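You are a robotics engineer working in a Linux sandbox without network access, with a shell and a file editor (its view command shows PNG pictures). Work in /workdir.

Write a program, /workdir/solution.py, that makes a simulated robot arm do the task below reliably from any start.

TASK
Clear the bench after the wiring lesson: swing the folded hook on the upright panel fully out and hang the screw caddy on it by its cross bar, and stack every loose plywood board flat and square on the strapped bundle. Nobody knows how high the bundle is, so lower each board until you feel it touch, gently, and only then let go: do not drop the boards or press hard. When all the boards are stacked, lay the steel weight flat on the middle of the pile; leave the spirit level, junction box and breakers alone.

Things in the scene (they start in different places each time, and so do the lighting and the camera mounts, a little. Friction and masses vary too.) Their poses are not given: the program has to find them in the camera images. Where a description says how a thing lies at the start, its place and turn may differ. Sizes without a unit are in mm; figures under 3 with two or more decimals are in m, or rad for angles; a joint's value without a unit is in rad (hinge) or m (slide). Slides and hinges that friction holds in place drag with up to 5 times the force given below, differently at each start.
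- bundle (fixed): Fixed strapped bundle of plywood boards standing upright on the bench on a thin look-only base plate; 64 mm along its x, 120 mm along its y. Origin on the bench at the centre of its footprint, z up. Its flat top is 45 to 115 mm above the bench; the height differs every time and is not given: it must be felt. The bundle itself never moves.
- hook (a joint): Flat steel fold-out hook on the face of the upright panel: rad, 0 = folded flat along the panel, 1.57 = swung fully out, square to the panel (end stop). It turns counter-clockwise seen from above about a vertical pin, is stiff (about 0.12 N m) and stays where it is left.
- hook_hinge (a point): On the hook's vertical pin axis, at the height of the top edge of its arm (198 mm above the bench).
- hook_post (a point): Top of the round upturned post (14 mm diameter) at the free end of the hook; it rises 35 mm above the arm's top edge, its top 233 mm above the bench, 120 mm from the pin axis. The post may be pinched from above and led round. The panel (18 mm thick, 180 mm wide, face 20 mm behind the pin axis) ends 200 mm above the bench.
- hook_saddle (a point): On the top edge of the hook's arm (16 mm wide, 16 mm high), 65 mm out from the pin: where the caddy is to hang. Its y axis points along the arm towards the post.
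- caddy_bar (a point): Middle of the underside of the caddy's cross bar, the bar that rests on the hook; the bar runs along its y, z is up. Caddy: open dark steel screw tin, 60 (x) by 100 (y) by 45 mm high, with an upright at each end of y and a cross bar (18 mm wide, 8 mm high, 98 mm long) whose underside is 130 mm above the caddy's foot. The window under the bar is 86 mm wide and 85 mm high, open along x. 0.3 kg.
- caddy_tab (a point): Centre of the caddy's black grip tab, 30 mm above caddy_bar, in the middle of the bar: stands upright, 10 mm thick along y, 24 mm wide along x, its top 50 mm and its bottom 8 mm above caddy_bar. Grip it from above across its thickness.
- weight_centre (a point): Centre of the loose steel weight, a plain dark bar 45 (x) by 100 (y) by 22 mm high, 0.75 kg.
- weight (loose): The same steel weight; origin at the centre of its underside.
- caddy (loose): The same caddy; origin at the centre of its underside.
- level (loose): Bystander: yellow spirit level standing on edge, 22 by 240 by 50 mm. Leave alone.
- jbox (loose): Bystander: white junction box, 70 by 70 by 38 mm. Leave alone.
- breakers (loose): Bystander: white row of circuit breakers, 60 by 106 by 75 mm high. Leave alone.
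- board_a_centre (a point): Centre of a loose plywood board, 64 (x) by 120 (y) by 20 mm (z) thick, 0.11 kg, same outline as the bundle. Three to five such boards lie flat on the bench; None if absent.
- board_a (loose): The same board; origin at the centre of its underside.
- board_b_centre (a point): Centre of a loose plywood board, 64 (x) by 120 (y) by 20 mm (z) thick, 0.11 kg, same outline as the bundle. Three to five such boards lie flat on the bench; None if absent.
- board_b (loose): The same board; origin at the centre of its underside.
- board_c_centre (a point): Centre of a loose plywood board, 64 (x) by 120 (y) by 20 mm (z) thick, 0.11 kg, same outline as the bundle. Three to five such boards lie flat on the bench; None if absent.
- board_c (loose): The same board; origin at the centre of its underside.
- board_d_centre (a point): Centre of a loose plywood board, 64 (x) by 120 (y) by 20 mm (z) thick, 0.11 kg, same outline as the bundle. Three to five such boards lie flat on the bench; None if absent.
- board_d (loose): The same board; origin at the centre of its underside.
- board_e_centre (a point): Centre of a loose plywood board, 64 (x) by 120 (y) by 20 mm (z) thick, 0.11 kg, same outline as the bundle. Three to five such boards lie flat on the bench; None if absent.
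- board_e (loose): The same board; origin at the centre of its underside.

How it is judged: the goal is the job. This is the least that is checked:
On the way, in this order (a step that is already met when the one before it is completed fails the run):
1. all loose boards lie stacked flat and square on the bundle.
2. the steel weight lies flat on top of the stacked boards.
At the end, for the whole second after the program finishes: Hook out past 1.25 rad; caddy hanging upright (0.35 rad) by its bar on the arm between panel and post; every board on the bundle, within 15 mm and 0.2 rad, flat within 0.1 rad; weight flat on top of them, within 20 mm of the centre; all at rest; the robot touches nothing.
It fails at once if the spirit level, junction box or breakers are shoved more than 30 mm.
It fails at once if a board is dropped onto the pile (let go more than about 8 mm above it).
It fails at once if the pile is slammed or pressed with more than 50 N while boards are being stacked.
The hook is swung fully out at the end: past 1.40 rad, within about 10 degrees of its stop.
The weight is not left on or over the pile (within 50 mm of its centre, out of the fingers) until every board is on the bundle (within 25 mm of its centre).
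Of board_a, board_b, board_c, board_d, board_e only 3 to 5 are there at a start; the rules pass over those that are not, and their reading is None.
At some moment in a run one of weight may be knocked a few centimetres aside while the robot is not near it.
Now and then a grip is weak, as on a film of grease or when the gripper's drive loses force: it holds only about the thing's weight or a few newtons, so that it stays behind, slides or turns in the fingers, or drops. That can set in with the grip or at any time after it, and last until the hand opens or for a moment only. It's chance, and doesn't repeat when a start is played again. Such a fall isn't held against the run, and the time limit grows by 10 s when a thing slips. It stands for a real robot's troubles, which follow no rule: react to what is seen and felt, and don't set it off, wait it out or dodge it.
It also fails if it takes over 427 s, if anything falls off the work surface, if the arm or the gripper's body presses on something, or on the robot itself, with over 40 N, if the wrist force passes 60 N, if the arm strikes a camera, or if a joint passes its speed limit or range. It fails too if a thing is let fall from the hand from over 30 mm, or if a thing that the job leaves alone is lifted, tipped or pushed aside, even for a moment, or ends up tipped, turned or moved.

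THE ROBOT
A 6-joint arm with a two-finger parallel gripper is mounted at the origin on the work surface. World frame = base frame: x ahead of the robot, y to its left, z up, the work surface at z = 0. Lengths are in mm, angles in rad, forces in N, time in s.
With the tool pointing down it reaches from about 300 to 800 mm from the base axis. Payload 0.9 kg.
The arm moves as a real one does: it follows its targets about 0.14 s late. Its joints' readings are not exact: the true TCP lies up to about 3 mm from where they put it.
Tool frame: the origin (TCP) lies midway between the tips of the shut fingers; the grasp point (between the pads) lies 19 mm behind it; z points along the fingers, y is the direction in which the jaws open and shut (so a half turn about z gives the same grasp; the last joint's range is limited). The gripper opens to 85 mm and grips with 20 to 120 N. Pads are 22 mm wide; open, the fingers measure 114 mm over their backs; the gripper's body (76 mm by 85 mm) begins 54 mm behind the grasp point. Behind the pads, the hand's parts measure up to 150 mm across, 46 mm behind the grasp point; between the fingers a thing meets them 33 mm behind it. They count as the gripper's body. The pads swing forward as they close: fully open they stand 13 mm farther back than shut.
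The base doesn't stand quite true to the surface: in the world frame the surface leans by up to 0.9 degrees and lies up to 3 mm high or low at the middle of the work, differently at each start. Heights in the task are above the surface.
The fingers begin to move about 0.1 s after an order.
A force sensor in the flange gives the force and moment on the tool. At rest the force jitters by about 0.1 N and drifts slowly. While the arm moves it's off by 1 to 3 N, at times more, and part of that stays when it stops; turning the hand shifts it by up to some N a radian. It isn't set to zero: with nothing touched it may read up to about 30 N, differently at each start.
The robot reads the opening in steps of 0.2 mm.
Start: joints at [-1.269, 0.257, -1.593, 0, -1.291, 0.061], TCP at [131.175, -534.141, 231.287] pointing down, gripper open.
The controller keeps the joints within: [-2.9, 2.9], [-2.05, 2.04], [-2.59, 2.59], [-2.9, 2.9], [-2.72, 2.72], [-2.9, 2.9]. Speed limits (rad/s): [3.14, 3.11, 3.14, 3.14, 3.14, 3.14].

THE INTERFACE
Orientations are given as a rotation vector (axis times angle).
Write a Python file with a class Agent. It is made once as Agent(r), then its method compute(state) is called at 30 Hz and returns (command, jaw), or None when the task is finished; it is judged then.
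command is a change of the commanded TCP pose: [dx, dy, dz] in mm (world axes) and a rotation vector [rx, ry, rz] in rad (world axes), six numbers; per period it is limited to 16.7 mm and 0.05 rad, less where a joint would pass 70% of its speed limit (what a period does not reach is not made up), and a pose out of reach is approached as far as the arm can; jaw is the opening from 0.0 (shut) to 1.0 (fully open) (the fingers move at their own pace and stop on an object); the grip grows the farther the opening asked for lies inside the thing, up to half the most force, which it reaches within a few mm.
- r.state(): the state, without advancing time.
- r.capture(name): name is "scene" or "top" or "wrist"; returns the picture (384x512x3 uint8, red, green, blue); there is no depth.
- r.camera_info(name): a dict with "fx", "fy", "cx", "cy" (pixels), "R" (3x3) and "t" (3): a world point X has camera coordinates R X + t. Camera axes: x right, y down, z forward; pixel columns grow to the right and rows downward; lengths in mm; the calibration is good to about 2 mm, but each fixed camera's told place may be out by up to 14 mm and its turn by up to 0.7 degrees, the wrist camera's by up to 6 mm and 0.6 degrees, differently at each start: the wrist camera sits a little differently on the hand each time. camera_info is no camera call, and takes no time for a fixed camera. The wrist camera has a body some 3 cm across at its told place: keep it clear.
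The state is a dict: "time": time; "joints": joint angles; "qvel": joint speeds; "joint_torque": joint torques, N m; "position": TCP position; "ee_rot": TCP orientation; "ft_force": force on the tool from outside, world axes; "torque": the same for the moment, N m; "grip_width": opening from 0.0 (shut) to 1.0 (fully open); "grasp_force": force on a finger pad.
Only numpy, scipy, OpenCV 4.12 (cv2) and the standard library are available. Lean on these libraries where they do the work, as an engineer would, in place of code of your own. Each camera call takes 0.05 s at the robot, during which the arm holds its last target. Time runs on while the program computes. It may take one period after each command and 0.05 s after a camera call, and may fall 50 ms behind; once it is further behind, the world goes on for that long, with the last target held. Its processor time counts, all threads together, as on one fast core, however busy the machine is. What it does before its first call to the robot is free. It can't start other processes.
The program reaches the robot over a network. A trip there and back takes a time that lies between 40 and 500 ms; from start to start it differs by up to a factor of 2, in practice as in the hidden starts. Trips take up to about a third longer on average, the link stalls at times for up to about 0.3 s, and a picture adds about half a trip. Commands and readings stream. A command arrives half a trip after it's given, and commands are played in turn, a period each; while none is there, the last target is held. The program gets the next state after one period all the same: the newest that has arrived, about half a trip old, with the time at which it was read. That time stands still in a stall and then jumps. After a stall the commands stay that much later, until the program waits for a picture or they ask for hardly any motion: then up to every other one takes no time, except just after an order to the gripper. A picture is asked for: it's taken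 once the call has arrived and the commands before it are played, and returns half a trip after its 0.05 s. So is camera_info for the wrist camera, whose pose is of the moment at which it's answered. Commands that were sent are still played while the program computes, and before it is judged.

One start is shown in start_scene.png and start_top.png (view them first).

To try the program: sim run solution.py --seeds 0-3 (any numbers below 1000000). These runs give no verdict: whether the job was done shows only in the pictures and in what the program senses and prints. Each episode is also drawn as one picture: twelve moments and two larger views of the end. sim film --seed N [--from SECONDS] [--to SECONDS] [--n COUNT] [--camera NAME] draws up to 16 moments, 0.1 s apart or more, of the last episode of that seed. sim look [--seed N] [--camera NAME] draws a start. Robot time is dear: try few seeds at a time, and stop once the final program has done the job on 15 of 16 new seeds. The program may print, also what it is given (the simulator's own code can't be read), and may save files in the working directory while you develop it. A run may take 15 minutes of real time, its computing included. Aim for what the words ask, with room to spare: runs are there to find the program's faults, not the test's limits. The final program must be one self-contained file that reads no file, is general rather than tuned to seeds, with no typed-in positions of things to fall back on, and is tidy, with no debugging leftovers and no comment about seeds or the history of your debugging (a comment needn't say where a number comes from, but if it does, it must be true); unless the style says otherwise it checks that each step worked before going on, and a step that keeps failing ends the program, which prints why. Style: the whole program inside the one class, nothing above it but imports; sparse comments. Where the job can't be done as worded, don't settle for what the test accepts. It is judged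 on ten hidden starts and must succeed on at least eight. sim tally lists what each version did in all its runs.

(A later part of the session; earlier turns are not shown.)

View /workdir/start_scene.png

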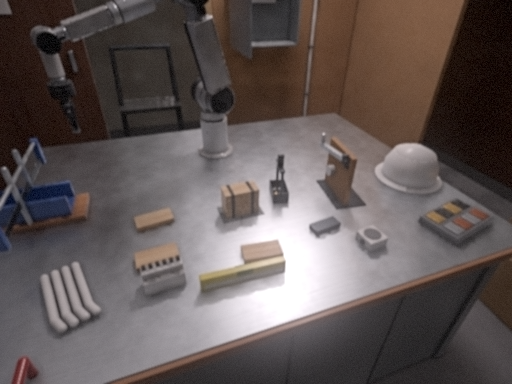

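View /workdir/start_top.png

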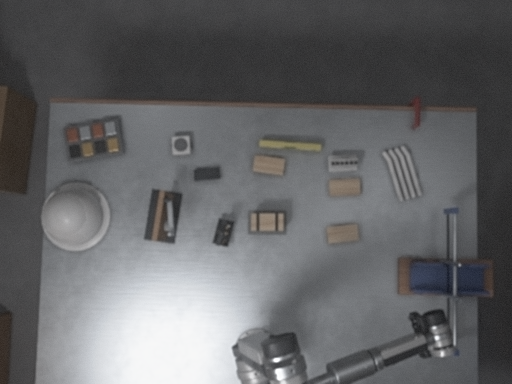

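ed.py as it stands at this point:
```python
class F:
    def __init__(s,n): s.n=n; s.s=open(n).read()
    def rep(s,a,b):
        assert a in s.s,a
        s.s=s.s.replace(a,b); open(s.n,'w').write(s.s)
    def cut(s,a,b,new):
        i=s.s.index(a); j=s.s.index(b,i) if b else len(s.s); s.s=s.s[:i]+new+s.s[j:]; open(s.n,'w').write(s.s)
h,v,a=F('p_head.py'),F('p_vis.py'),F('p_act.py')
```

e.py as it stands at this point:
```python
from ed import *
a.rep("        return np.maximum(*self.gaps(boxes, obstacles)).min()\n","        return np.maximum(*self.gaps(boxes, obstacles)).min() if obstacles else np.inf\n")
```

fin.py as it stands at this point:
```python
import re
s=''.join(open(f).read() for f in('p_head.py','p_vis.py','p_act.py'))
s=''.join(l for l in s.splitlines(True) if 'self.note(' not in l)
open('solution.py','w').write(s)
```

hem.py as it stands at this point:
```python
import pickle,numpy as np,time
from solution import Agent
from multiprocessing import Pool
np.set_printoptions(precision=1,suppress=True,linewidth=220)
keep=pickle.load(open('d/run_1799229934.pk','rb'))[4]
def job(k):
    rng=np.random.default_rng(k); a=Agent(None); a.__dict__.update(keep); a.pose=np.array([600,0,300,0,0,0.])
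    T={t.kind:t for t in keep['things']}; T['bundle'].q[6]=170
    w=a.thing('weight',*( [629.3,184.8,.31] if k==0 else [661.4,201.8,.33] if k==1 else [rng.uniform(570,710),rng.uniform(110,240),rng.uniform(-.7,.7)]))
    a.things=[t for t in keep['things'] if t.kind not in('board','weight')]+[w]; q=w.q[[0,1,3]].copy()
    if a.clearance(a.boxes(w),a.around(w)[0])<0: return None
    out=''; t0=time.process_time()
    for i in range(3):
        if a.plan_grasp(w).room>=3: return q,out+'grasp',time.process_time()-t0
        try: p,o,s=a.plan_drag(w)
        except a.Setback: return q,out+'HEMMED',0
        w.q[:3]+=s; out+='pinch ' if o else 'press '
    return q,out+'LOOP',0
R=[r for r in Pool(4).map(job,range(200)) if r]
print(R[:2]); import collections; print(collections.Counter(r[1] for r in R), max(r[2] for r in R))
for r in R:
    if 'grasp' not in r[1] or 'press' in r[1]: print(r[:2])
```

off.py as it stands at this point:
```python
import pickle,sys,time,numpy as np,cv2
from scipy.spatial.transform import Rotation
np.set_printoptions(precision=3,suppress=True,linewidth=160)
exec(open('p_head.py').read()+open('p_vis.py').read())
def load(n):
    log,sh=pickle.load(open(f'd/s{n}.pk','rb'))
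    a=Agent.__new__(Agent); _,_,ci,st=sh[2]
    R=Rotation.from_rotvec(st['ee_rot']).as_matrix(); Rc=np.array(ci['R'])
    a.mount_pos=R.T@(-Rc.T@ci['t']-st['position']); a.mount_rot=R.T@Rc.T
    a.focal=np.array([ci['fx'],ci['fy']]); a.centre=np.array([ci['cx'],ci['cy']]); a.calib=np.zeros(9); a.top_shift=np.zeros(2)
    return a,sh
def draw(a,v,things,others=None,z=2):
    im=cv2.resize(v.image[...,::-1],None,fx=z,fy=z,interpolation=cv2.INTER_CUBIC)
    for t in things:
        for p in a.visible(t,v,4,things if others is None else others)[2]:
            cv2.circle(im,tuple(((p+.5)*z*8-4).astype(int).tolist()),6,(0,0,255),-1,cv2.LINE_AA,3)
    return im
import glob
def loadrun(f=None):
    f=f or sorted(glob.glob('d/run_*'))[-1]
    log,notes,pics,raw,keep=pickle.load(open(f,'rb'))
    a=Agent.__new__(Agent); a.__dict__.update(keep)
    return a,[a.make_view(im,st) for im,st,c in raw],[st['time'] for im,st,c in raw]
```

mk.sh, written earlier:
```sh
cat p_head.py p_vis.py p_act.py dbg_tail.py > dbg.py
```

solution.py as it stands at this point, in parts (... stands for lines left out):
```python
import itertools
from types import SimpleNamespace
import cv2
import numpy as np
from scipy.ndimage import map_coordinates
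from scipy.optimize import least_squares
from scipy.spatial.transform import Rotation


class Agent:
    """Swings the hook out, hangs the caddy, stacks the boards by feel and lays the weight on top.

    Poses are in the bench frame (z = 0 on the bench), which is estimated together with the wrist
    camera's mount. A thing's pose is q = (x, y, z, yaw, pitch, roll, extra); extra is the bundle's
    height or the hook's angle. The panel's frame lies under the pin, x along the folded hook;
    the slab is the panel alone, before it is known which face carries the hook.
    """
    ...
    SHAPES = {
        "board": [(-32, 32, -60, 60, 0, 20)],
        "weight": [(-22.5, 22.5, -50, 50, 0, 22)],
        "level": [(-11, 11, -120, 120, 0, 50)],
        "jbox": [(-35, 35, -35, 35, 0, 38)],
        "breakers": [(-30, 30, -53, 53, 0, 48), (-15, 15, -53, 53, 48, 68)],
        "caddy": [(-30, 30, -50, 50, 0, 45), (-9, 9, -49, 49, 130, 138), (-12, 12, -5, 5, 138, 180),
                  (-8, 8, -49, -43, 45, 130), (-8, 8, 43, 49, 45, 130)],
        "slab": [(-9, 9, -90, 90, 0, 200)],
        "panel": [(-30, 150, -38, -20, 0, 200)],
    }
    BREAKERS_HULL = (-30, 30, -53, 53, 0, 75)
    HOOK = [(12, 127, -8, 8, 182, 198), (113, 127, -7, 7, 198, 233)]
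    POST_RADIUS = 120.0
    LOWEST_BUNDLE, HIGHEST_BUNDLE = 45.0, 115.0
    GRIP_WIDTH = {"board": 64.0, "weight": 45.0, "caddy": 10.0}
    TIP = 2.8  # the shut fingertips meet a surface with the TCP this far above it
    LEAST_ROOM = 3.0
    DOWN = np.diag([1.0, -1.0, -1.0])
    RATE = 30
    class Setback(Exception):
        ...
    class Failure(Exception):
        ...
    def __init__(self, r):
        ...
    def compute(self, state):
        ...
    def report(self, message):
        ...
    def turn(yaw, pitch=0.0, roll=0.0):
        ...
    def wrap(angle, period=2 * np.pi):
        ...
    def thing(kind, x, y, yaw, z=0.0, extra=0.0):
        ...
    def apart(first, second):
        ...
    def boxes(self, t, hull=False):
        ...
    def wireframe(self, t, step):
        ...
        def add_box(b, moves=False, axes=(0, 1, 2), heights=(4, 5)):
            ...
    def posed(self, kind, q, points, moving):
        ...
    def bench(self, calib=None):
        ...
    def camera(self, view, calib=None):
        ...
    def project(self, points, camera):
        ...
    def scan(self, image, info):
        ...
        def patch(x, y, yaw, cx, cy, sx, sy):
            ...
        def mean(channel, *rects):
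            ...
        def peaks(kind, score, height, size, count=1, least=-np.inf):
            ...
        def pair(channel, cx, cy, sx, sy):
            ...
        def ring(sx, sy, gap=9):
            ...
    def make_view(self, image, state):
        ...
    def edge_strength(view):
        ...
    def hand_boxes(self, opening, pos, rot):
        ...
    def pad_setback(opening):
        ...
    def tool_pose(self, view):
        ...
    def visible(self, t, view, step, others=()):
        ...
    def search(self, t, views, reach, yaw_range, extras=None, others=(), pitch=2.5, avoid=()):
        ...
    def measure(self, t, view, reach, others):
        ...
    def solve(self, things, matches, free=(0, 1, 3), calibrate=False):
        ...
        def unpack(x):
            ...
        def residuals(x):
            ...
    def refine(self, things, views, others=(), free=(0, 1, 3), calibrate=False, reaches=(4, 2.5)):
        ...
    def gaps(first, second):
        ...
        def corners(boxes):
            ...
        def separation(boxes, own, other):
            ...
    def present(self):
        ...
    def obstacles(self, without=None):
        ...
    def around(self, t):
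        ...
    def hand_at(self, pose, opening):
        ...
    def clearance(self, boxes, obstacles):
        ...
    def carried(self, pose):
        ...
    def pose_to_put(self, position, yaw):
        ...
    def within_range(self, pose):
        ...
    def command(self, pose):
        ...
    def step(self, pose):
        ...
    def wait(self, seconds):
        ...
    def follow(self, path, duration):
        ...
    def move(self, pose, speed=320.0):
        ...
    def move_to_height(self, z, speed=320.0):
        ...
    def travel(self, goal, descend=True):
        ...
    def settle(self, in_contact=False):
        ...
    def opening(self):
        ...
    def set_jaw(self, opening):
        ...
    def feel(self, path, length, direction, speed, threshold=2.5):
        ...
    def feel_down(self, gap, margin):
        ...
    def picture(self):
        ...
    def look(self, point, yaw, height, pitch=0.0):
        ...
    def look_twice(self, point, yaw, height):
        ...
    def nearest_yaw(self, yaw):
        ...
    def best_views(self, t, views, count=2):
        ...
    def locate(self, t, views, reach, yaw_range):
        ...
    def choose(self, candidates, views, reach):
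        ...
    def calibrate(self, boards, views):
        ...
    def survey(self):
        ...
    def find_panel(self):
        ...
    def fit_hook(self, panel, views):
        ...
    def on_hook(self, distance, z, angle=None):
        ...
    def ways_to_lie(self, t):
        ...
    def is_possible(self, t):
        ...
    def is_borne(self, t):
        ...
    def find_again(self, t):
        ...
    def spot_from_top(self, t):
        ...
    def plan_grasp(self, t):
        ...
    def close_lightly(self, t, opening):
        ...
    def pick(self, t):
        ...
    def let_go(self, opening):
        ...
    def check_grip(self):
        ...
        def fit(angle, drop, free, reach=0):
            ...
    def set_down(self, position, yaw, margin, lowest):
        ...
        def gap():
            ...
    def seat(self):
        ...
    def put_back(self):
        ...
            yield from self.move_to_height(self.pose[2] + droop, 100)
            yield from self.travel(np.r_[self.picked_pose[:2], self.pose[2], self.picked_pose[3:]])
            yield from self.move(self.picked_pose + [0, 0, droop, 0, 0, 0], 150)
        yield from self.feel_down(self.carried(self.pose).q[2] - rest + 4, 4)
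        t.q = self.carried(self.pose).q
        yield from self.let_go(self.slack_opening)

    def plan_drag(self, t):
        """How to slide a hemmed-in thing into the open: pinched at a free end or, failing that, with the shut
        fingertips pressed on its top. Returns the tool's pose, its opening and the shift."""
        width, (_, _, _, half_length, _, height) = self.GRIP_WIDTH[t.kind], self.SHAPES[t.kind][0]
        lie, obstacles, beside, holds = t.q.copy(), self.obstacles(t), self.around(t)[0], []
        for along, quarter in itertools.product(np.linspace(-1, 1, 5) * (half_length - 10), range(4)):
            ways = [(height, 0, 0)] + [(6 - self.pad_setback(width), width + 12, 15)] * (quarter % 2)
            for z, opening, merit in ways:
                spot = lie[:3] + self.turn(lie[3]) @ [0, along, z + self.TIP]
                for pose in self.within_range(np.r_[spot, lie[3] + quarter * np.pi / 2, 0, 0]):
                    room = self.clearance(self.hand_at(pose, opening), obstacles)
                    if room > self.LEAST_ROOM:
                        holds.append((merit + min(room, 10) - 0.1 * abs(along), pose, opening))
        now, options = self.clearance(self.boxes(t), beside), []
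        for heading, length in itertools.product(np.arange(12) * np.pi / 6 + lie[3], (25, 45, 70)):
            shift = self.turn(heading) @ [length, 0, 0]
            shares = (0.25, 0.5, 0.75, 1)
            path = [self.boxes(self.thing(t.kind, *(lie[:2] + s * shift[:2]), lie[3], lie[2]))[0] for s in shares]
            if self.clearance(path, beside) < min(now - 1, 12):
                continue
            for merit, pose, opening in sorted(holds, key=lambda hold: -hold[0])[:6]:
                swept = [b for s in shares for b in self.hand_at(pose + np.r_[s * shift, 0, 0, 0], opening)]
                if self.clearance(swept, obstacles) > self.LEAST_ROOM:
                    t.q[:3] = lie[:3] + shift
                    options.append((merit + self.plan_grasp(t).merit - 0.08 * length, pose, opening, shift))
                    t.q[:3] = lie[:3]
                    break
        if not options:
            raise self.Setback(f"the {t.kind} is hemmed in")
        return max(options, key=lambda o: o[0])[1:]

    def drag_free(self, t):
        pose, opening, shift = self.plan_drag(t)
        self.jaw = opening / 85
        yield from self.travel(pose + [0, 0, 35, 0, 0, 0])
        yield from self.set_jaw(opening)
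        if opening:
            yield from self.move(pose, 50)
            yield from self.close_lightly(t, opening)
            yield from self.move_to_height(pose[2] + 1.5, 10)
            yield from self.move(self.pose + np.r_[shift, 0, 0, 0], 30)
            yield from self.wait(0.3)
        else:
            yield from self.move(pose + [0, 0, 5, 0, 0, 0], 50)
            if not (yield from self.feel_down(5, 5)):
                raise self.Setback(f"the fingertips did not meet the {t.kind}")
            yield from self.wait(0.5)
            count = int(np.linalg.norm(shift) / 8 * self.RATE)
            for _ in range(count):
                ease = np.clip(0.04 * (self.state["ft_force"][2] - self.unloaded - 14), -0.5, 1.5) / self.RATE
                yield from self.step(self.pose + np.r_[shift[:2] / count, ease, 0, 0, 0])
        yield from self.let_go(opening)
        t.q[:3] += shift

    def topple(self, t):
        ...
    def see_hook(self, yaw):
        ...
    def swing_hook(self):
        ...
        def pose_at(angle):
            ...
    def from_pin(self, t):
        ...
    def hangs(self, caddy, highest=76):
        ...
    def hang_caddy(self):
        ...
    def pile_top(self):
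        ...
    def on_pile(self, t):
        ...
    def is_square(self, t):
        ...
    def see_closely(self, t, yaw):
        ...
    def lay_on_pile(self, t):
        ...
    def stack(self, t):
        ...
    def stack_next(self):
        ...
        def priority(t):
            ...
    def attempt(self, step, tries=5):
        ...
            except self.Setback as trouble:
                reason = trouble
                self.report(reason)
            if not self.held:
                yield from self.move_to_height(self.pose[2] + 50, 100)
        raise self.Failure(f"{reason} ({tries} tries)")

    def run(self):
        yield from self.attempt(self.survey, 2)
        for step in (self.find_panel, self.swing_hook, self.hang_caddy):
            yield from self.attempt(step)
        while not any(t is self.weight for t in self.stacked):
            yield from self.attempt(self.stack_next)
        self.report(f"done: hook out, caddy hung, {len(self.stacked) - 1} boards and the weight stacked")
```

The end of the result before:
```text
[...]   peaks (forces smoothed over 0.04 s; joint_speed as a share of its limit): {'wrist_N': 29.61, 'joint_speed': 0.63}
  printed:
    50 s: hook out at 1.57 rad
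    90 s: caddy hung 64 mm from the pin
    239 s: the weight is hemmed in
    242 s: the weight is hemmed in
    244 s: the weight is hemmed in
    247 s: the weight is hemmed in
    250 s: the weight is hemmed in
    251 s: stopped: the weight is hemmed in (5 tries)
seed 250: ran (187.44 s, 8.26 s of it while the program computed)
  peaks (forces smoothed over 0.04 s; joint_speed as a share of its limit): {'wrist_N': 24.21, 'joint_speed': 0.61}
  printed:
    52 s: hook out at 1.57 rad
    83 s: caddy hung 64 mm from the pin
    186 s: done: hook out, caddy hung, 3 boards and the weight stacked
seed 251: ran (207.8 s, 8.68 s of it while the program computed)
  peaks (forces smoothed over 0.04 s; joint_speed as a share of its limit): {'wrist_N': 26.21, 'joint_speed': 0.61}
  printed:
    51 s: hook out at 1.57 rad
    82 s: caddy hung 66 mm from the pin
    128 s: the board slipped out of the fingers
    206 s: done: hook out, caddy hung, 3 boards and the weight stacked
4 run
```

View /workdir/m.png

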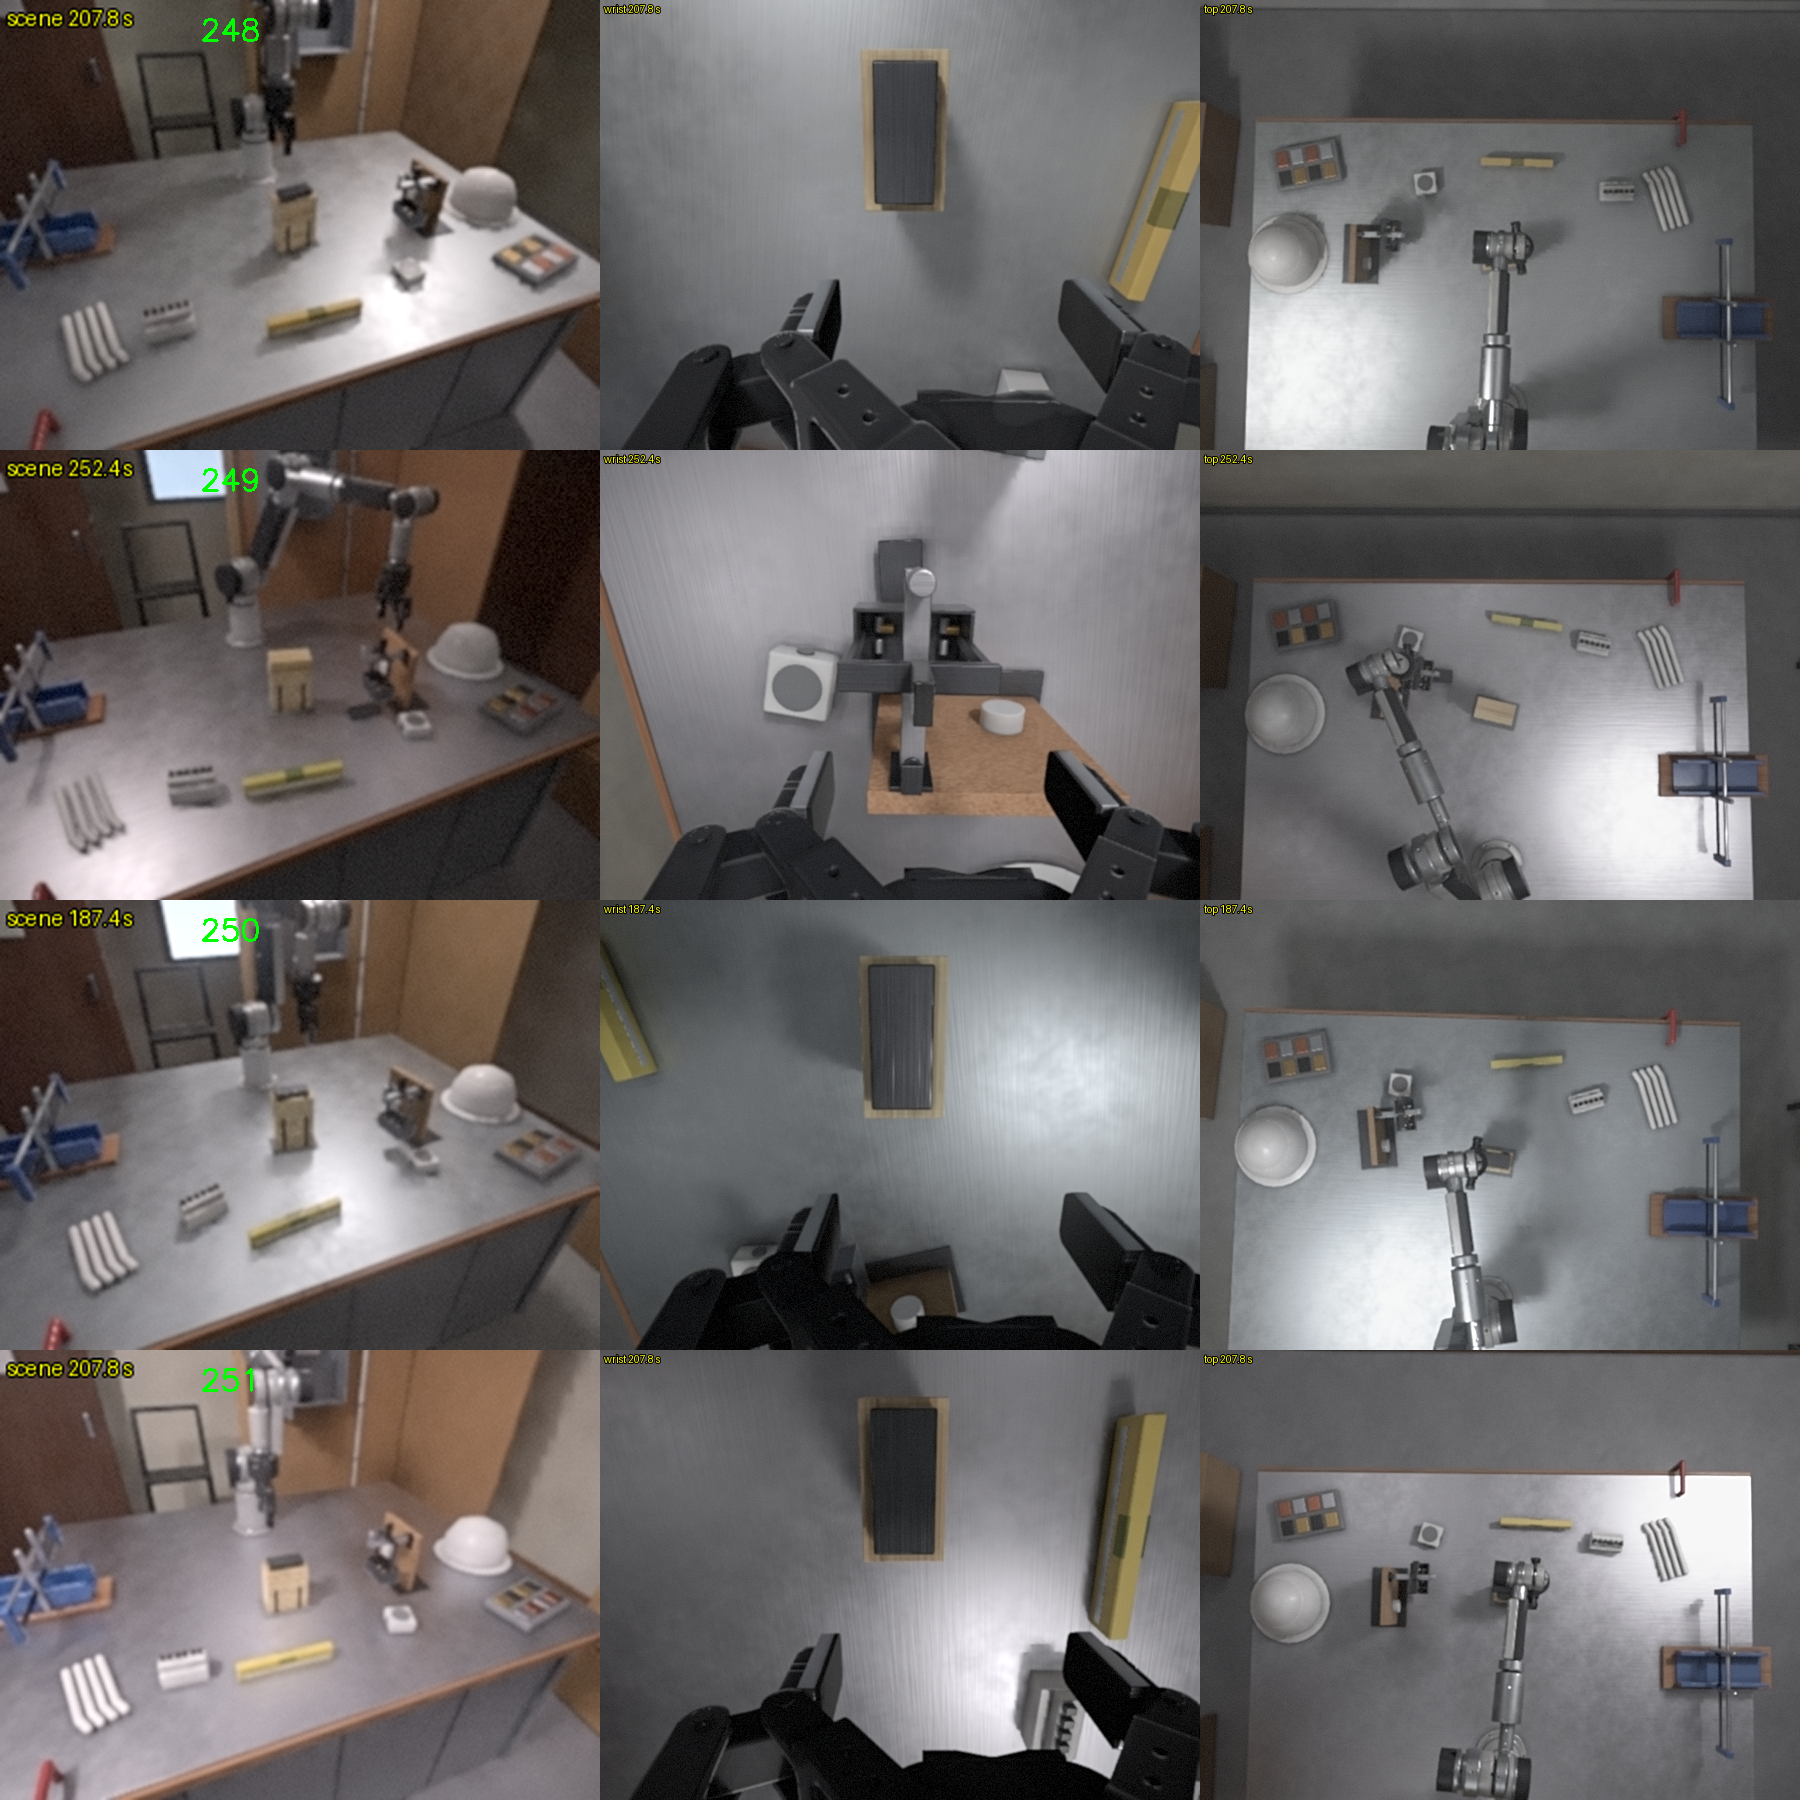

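```bash
cd /workdir && sim film --seed 249 --from 0 --to 110 --n 8 --camera top; cp $(ls -t pics/part_*_249.png | head -1) m1.png; python3 - <<'E'
import cv2,numpy as np
im=cv2.imread('/workdir/m1.png'); o=[]
for r in range(2):
    o.append(np.hstack([np.vstack([cv2.resize(im[225*r:225*r+12,300*c:300*c+120],(480,36)),cv2.resize(im[225*r+85:225*r+155,300*c+75:300*c+155],None,fx=6,fy=6,interpolation=cv2.INTER_CUBIC)]) for c in range(4)]))
cv2.imwrite('/workdir/m.png',cv2.convertScaleAbs(np.vstack(o),alpha=1.5))
E
```

View /workdir/m.png

```text
picture: /workdir/pics/part_10_249.png
```

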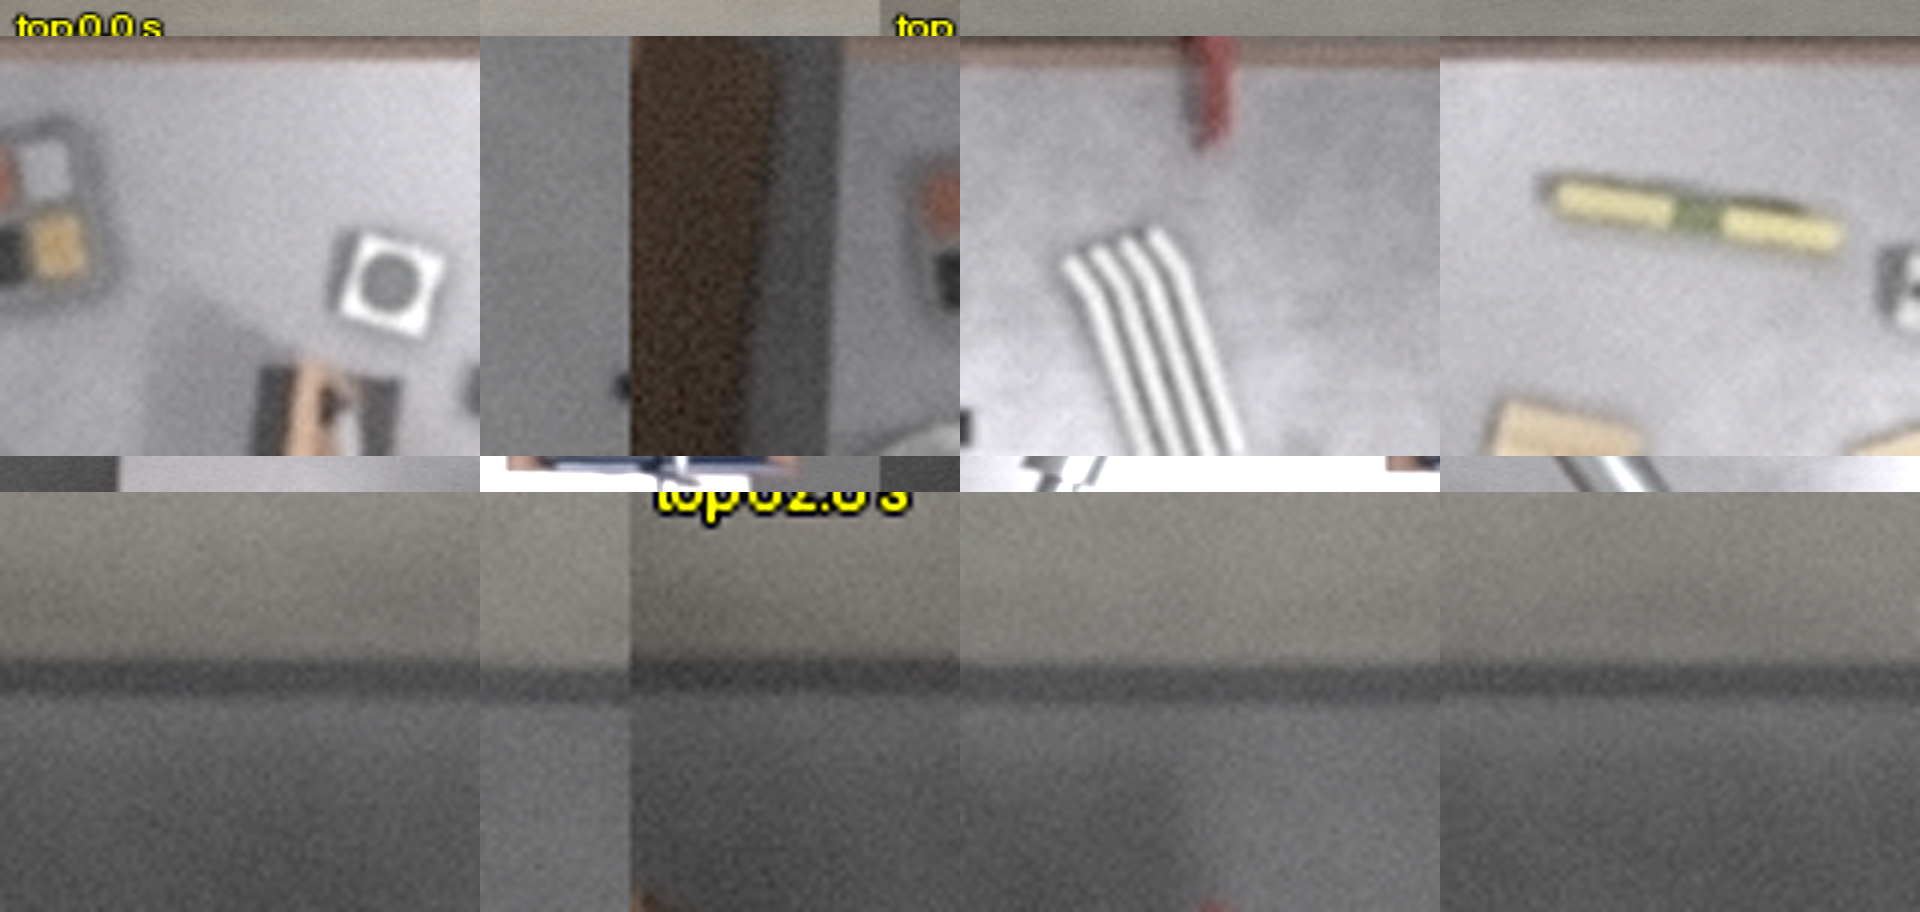

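View /workdir/m1.png

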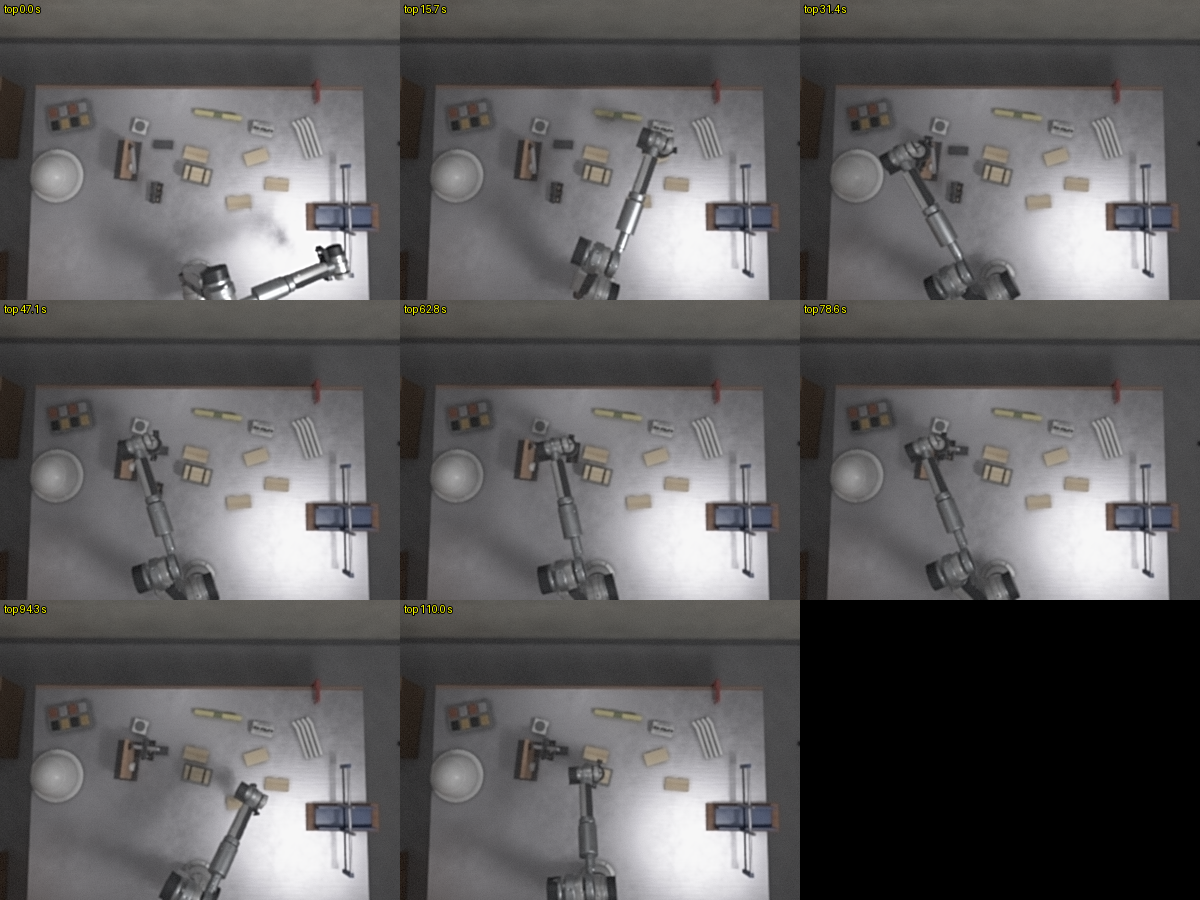

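```bash
cd /workdir && md5sum solution.py && cp solution.py sol_v23.py && cat > e.py <<'E'
from ed import *
a.cut('''    def plan_drag(self, t):''','''        now, options = self.clearance(self.boxes(t), beside), []''','''    def drag_holds(self, t):
        """(merit, pose, opening) of the ways to hold a thing for sliding it, the best first: pinched near an
        end, the hand leaning outwards if need be, or with the shut fingertips pressed on its top."""
        width, (_, _, _, half_length, _, height) = self.GRIP_WIDTH[t.kind], self.SHAPES[t.kind][0]
        lie, obstacles, holds = self.turn(t.q[3]), self.obstacles(t), []
        for along, quarter in itertools.product(np.linspace(-1, 1, 5) * (half_length - 10), range(4)):
            ways = [(height, 0, 0, 0)]
            for lean in (0, 0.2, 0.35) if quarter % 2 else ():
                ways.append((6 + 10 * lean - self.pad_setback(width), lean, width + 12, 15 - 20 * lean))
            for z, lean, opening, merit in ways:
                rot = lie @ self.turn(0, 0, -np.sign(along) * lean) @ self.turn(quarter * np.pi / 2)
                spot = t.q[:3] + lie @ [0, along, z + self.TIP]
                for pose in self.within_range(np.r_[spot, Rotation.from_matrix(rot).as_euler("ZYX")]):
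                    room = self.clearance(self.hand_at(pose, opening), obstacles)
                    if room > self.LEAST_ROOM:
                        holds.append((merit + min(room, 10) - 0.1 * abs(along), pose, opening))
        return sorted(holds, key=lambda hold: -hold[0])

    def plan_drag(self, t):
        """How to slide a hemmed-in thing into the open: the tool's pose, its opening and the shift."""
        lie, obstacles, beside, holds = t.q.copy(), self.obstacles(t), self.around(t)[0], self.drag_holds(t)
''')
a.rep("in sorted(holds, key=lambda hold: -hold[0])[:6]:","in holds[:8]:")
a.rep("(25, 45, 70)):","(25, 45, 70, 95)):")
a.rep("t.q[:3] += shift\n\n","t.q[:3] += shift\n\n")
E
python3 e.py; python3 fin.py; sh mk.sh; awk 'length>120' solution.py; export OMP_NUM_THREADS=1; python3 hem.py | cut -c1-200; python3 hem2.py | tail -1
```

```text
255b4b1a31a2c55426ded4e5839e01ea  solution.py
[(array([629.3, 184.8,   0.3]), 'pinch grasp', 0.897788355), (array([661.4, 201.8,   0.3]), 'pinch grasp', 0.8292618680000001)]
Counter({'grasp': 108, 'pinch grasp': 69, 'HEMMED': 22, 'press grasp': 1}) 0.9604377489999996
(array([615.8, 238.3,  -0.3]), 'HEMMED')
(array([605.1, 233.1,  -0.4]), 'HEMMED')
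(array([625.9, 203.3,  -0.3]), 'HEMMED')
(array([628.9, 230.4,  -0.3]), 'HEMMED')
(array([609.2, 169.9,  -0.5]), 'HEMMED')
(array([603. , 165.8,  -0.6]), 'HEMMED')
(array([570.6, 223.4,  -0.4]), 'HEMMED')
(array([571.6, 203.5,  -0.2]), 'HEMMED')
(array([601.1, 177.4,  -0.6]), 'HEMMED')
(array([613.3, 224.4,  -0.4]), 'HEMMED')
(array([648.4, 239. ,  -0.4]), 'HEMMED')
(array([623.3, 204.1,  -0.2]), 'HEMMED')
(array([628.6, 229. ,   0. ]), 'HEMMED')
(array([649.9, 211.9,  -0.5]), 'HEMMED')
(array([645.8, 228.7,  -0.4]), 'HEMMED')
(array([579.9, 129.6,  -0.5]), 'press grasp')
(array([570.9, 232.4,  -0.6]), 'HEMMED')
(array([627.9, 237. ,   0. ]), 'HEMMED')
(array([570.7, 231. ,   0.4]), 'HEMMED')
(array([613.6, 218. ,  -0.2]), 'HEMMED')
(array([606.8, 222.1,  -0.1]), 'HEMMED')
(array([635.6, 204. ,  -0.4]), 'HEMMED')
(array([593.8, 230. ,   0.1]), 'HEMMED')
[((False, 'grasp'), 118), ((False, 'pinch True'), 1), ((True, 'grasp'), 630), ((True, 'pinch True'), 34), ((True, 'press True'), 1)]
```

```bash
cd /workdir && python3 fin.py; md5sum solution.py; sim run solution.py --seeds 249; sim film --seed 249 --from 205 --to 275 --n 16 --camera wrist; cp $(ls -t pics/part_*_249.png | head -1) m1.png
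```

View /workdir/m1.png

```text
b735df9993095f8beee3e50ac80d645b  solution.py
seed 249: ran (347.35 s, 58.17 s of it while the program computed)
  peaks (forces smoothed over 0.04 s; joint_speed as a share of its limit): {'wrist_N': 29.89, 'joint_speed': 0.63}
  printed:
    50 s: hook out at 1.57 rad
    90 s: caddy hung 63 mm from the pin
    121 s: board on the pile, 0.5 mm off centre
    146 s: board on the pile, 0.8 mm off centre
    171 s: board on the pile, 0.7 mm off centre
    213 s: board on the pile, 0.8 mm off centre
    236 s: the weight is not to be seen
    287 s: the weight is hemmed in
    313 s: the weight is not to be seen
    342 s: the weight is hemmed in
    344 s: the weight is hemmed in
    346 s: stopped: the weight is hemmed in (5 tries)
seed 249 drawn, picture: /workdir/pics/film_69_249.png
1 run
picture: /workdir/pics/part_11_249.png
```

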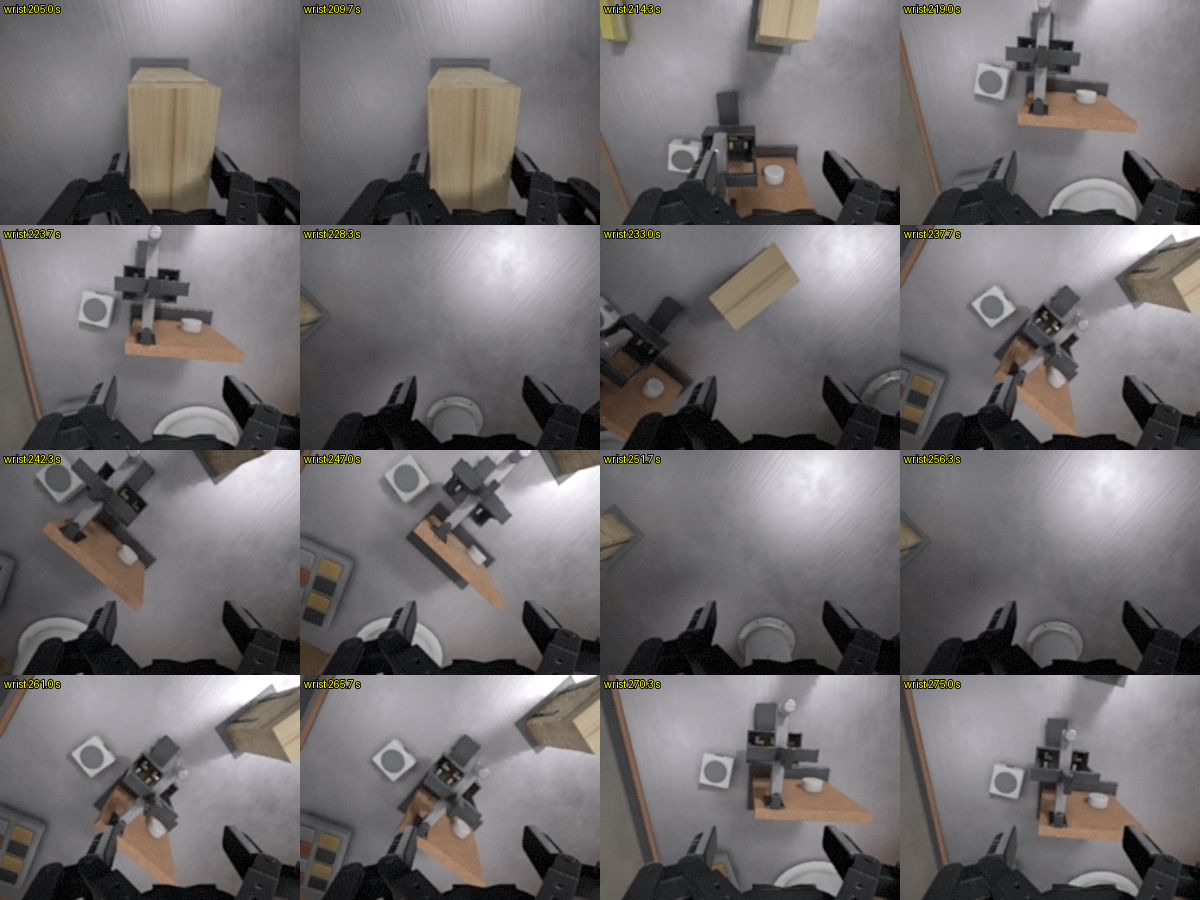

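```bash
cd /workdir && cat > ord.py <<'E'
import pickle,numpy as np,cv2,os
import off
from solution import Agent
from multiprocessing import Pool
np.set_printoptions(precision=0,suppress=True,linewidth=220); cv2.setNumThreads(1)
keep=pickle.load(open('d/run_1799229934.pk','rb'))[4]; info=off.load(21)[1][0][2]
def scan(i):
    a=Agent(None); f=a.scan(cv2.imread(f'tops/{i}.png')[...,::-1].copy(),info); seen=set(); o=[]
    for t in f:
        if t.kind=='board' or t.kind not in seen: o.append((t.kind,t.q)); seen.add(t.kind)
    return o
def job(i):
    a=Agent(None); a.__dict__.update(keep); a.pose=np.array([600,0,300,0,0,0.]); rng=np.random.default_rng(i)
    A=[a.thing(k,*q[:2],q[3]) for k,q in S[i]]; T={t.kind:t for t in A}; b,c,w,s=T['bundle'],T['caddy'],T['weight'],T['slab']
    yaw=np.pi+a.wrap(s.q[3]+np.pi/2,np.pi); p=a.panel=a.thing('panel',*(s.q[:3]-a.turn(yaw)@[60,-29,0])[:2],yaw)
    cb=a.boxes(c); r={}
    a.things=[c,p]
    r['board grasp vs caddy/panel']=min(a.plan_grasp(t).room for t in A if t.kind=='board')
    q=w.q.copy(); m=[]
    for k in range(8):
        w.q[:3]=q[:3]+a.turn(k*np.pi/4)@[60,0,0]; m.append(a.plan_grasp(w).room)
    r['knocked weight vs caddy/panel']=min(m)
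    r['place vs caddy']=min(a.clearance(a.hand_at(np.r_[b.q[:2],z,b.q[3]+h,0,0],84),cb) for z in(45,100) for h in(np.pi/2,-np.pi/2))
    b.q[6]=240; a.things=[b,p]; pile=a.boxes(b)
    r['caddy grasp vs pile']=a.plan_grasp(c).room
    r['swing vs pile']=min(a.clearance(a.hand_at(np.r_[a.on_hook(120,212,an),yaw+an+h,0,0],40),pile) for an in(1.2,1.65) for h in(0,np.pi))
    p.q[6]=np.pi/2; P=a.on_hook(185,126)
    r['thread caddy vs pile']=a.clearance(a.boxes(a.thing('caddy',*P[:2],yaw+np.pi/2,126)),pile)
    r['thread hand vs pile']=min(a.clearance(a.hand_at(np.r_[P[:2],126+146,yaw+np.pi/2+h,0,0],30),pile) for h in(0,np.pi))
    r['weight to hook']=np.hypot(*(q[:2]-a.on_hook(100,0)[:2]))
    return r
if not os.path.exists('d/lay2.pk'): pickle.dump(Pool(4).map(scan,range(120)),open('d/lay2.pk','wb'))
S=pickle.load(open('d/lay2.pk','rb')); R=Pool(4).map(job,range(120))
for k in R[0]: print(k.ljust(32),np.sort([r[k] for r in R])[[0,1,2,5,11,30,60]])
E
OMP_NUM_THREADS=1 python3 ord.py
```

```text
board grasp vs caddy/panel       [ 58.  72.  73.  83. 101. 146. 167.]
knocked weight vs caddy/panel    [-4. -4.  7. 10. 22. 47. 65.]
place vs caddy                   [17. 24. 24. 28. 34. 62. 85.]
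caddy grasp vs pile              [26. 27. 27. 27. 29. 39. 63.]
swing vs pile                    [ 93.  93.  93.  93.  93.  94. 118.]
thread caddy vs pile             [ 43.  47.  47.  63.  77.  92. 114.]
thread hand vs pile              [ 62.  66.  66.  74.  86. 101. 109.]
weight to hook                   [ 77.  85.  90. 104. 122. 141. 170.]
```

```bash
cd /workdir && cat > e.py <<'E'
from ed import *
old=open('sol_v23.py').read(); old=old[old.index('    def plan_drag'):old.index('    def drag_free')]
a.cut('    def drag_holds','    def drag_free',old)
a.cut('''    def run(self):''',None,'''    def finish_pile(self):
        while not any(t is self.weight for t in self.stacked):
            yield from self.attempt(self.stack_next)

    def run(self):
        """The pile comes first, because the hook and the caddy on it could overhang the loose weight."""
        yield from self.attempt(self.survey, 2)
        self.note('survey', self.bundle.q, ' '.join(f'{t.kind}:{t.support:.2f}' for t in self.things))
        yield from self.attempt(self.find_panel)
        yield from self.finish_pile()
        yield from self.attempt(self.swing_hook)
        yield from self.attempt(self.hang_caddy)
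        self.stacked.pop()  # the weight may have been knocked meanwhile: check it again
        yield from self.finish_pile()
        self.report(f"done: {len(self.stacked) - 1} boards and the weight stacked, hook out, caddy hung")
''')
h.rep("Swings the hook out, hangs the caddy, stacks the boards by feel and lays the weight on top.","Stacks the boards by feel, lays the weight on top, swings the hook out and hangs the caddy on it.")
E
python3 e.py; python3 fin.py; sh mk.sh; awk 'length>120' solution.py; diff sol_v23.py solution.py; md5sum solution.py; sim run solution.py --seeds 249; cp $(ls -t pics/film_*_249.png | head -1) m1.png
```

View /workdir/m1.png

```text
12c12
<     """Swings the hook out, hangs the caddy, stacks the boards by feel and lays the weight on top.
---
>     """Stacks the boards by feel, lays the weight on top, swings the hook out and hangs the caddy on it.
1182,1185c1182
<     def run(self):
<         yield from self.attempt(self.survey, 2)
<         for step in (self.find_panel, self.swing_hook, self.hang_caddy):
<             yield from self.attempt(step)
---
>     def finish_pile(self):
1188c1185,1195
<         self.report(f"done: hook out, caddy hung, {len(self.stacked) - 1} boards and the weight stacked")
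---
> 
>     def run(self):
>         """The pile comes first, because the hook and the caddy on it could overhang the loose weight."""
>         yield from self.attempt(self.survey, 2)
>         yield from self.attempt(self.find_panel)
>         yield from self.finish_pile()
>         yield from self.attempt(self.swing_hook)
>         yield from self.attempt(self.hang_caddy)
>         self.stacked.pop()  # the weight may have been knocked meanwhile: check it again
>         yield from self.finish_pile()
>         self.report(f"done: {len(self.stacked) - 1} boards and the weight stacked, hook out, caddy hung")
873cb9d263de9a8a573a86d3be6fe00a  solution.py
seed 249: ran (243.37 s, 9.54 s of it while the program computed)
  peaks (forces smoothed over 0.04 s; joint_speed as a share of its limit): {'wrist_N': 28.89, 'joint_speed': 0.63}
  printed:
    65 s: board on the pile, 0.8 mm off centre
    88 s: board on the pile, 0.8 mm off centre
    113 s: board on the pile, 0.7 mm off centre
    158 s: board on the pile, 0.8 mm off centre
    182 s: weight on the pile, 1.2 mm off centre
    200 s: hook out at 1.57 rad
    239 s: caddy hung 64 mm from the pin
    241 s: weight on the pile, 1.2 mm off centre
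    241 s: done: 4 boards and the weight stacked, hook out, caddy hung
seed 249 drawn, picture: /workdir/pics/film_70_249.png
1 run
```

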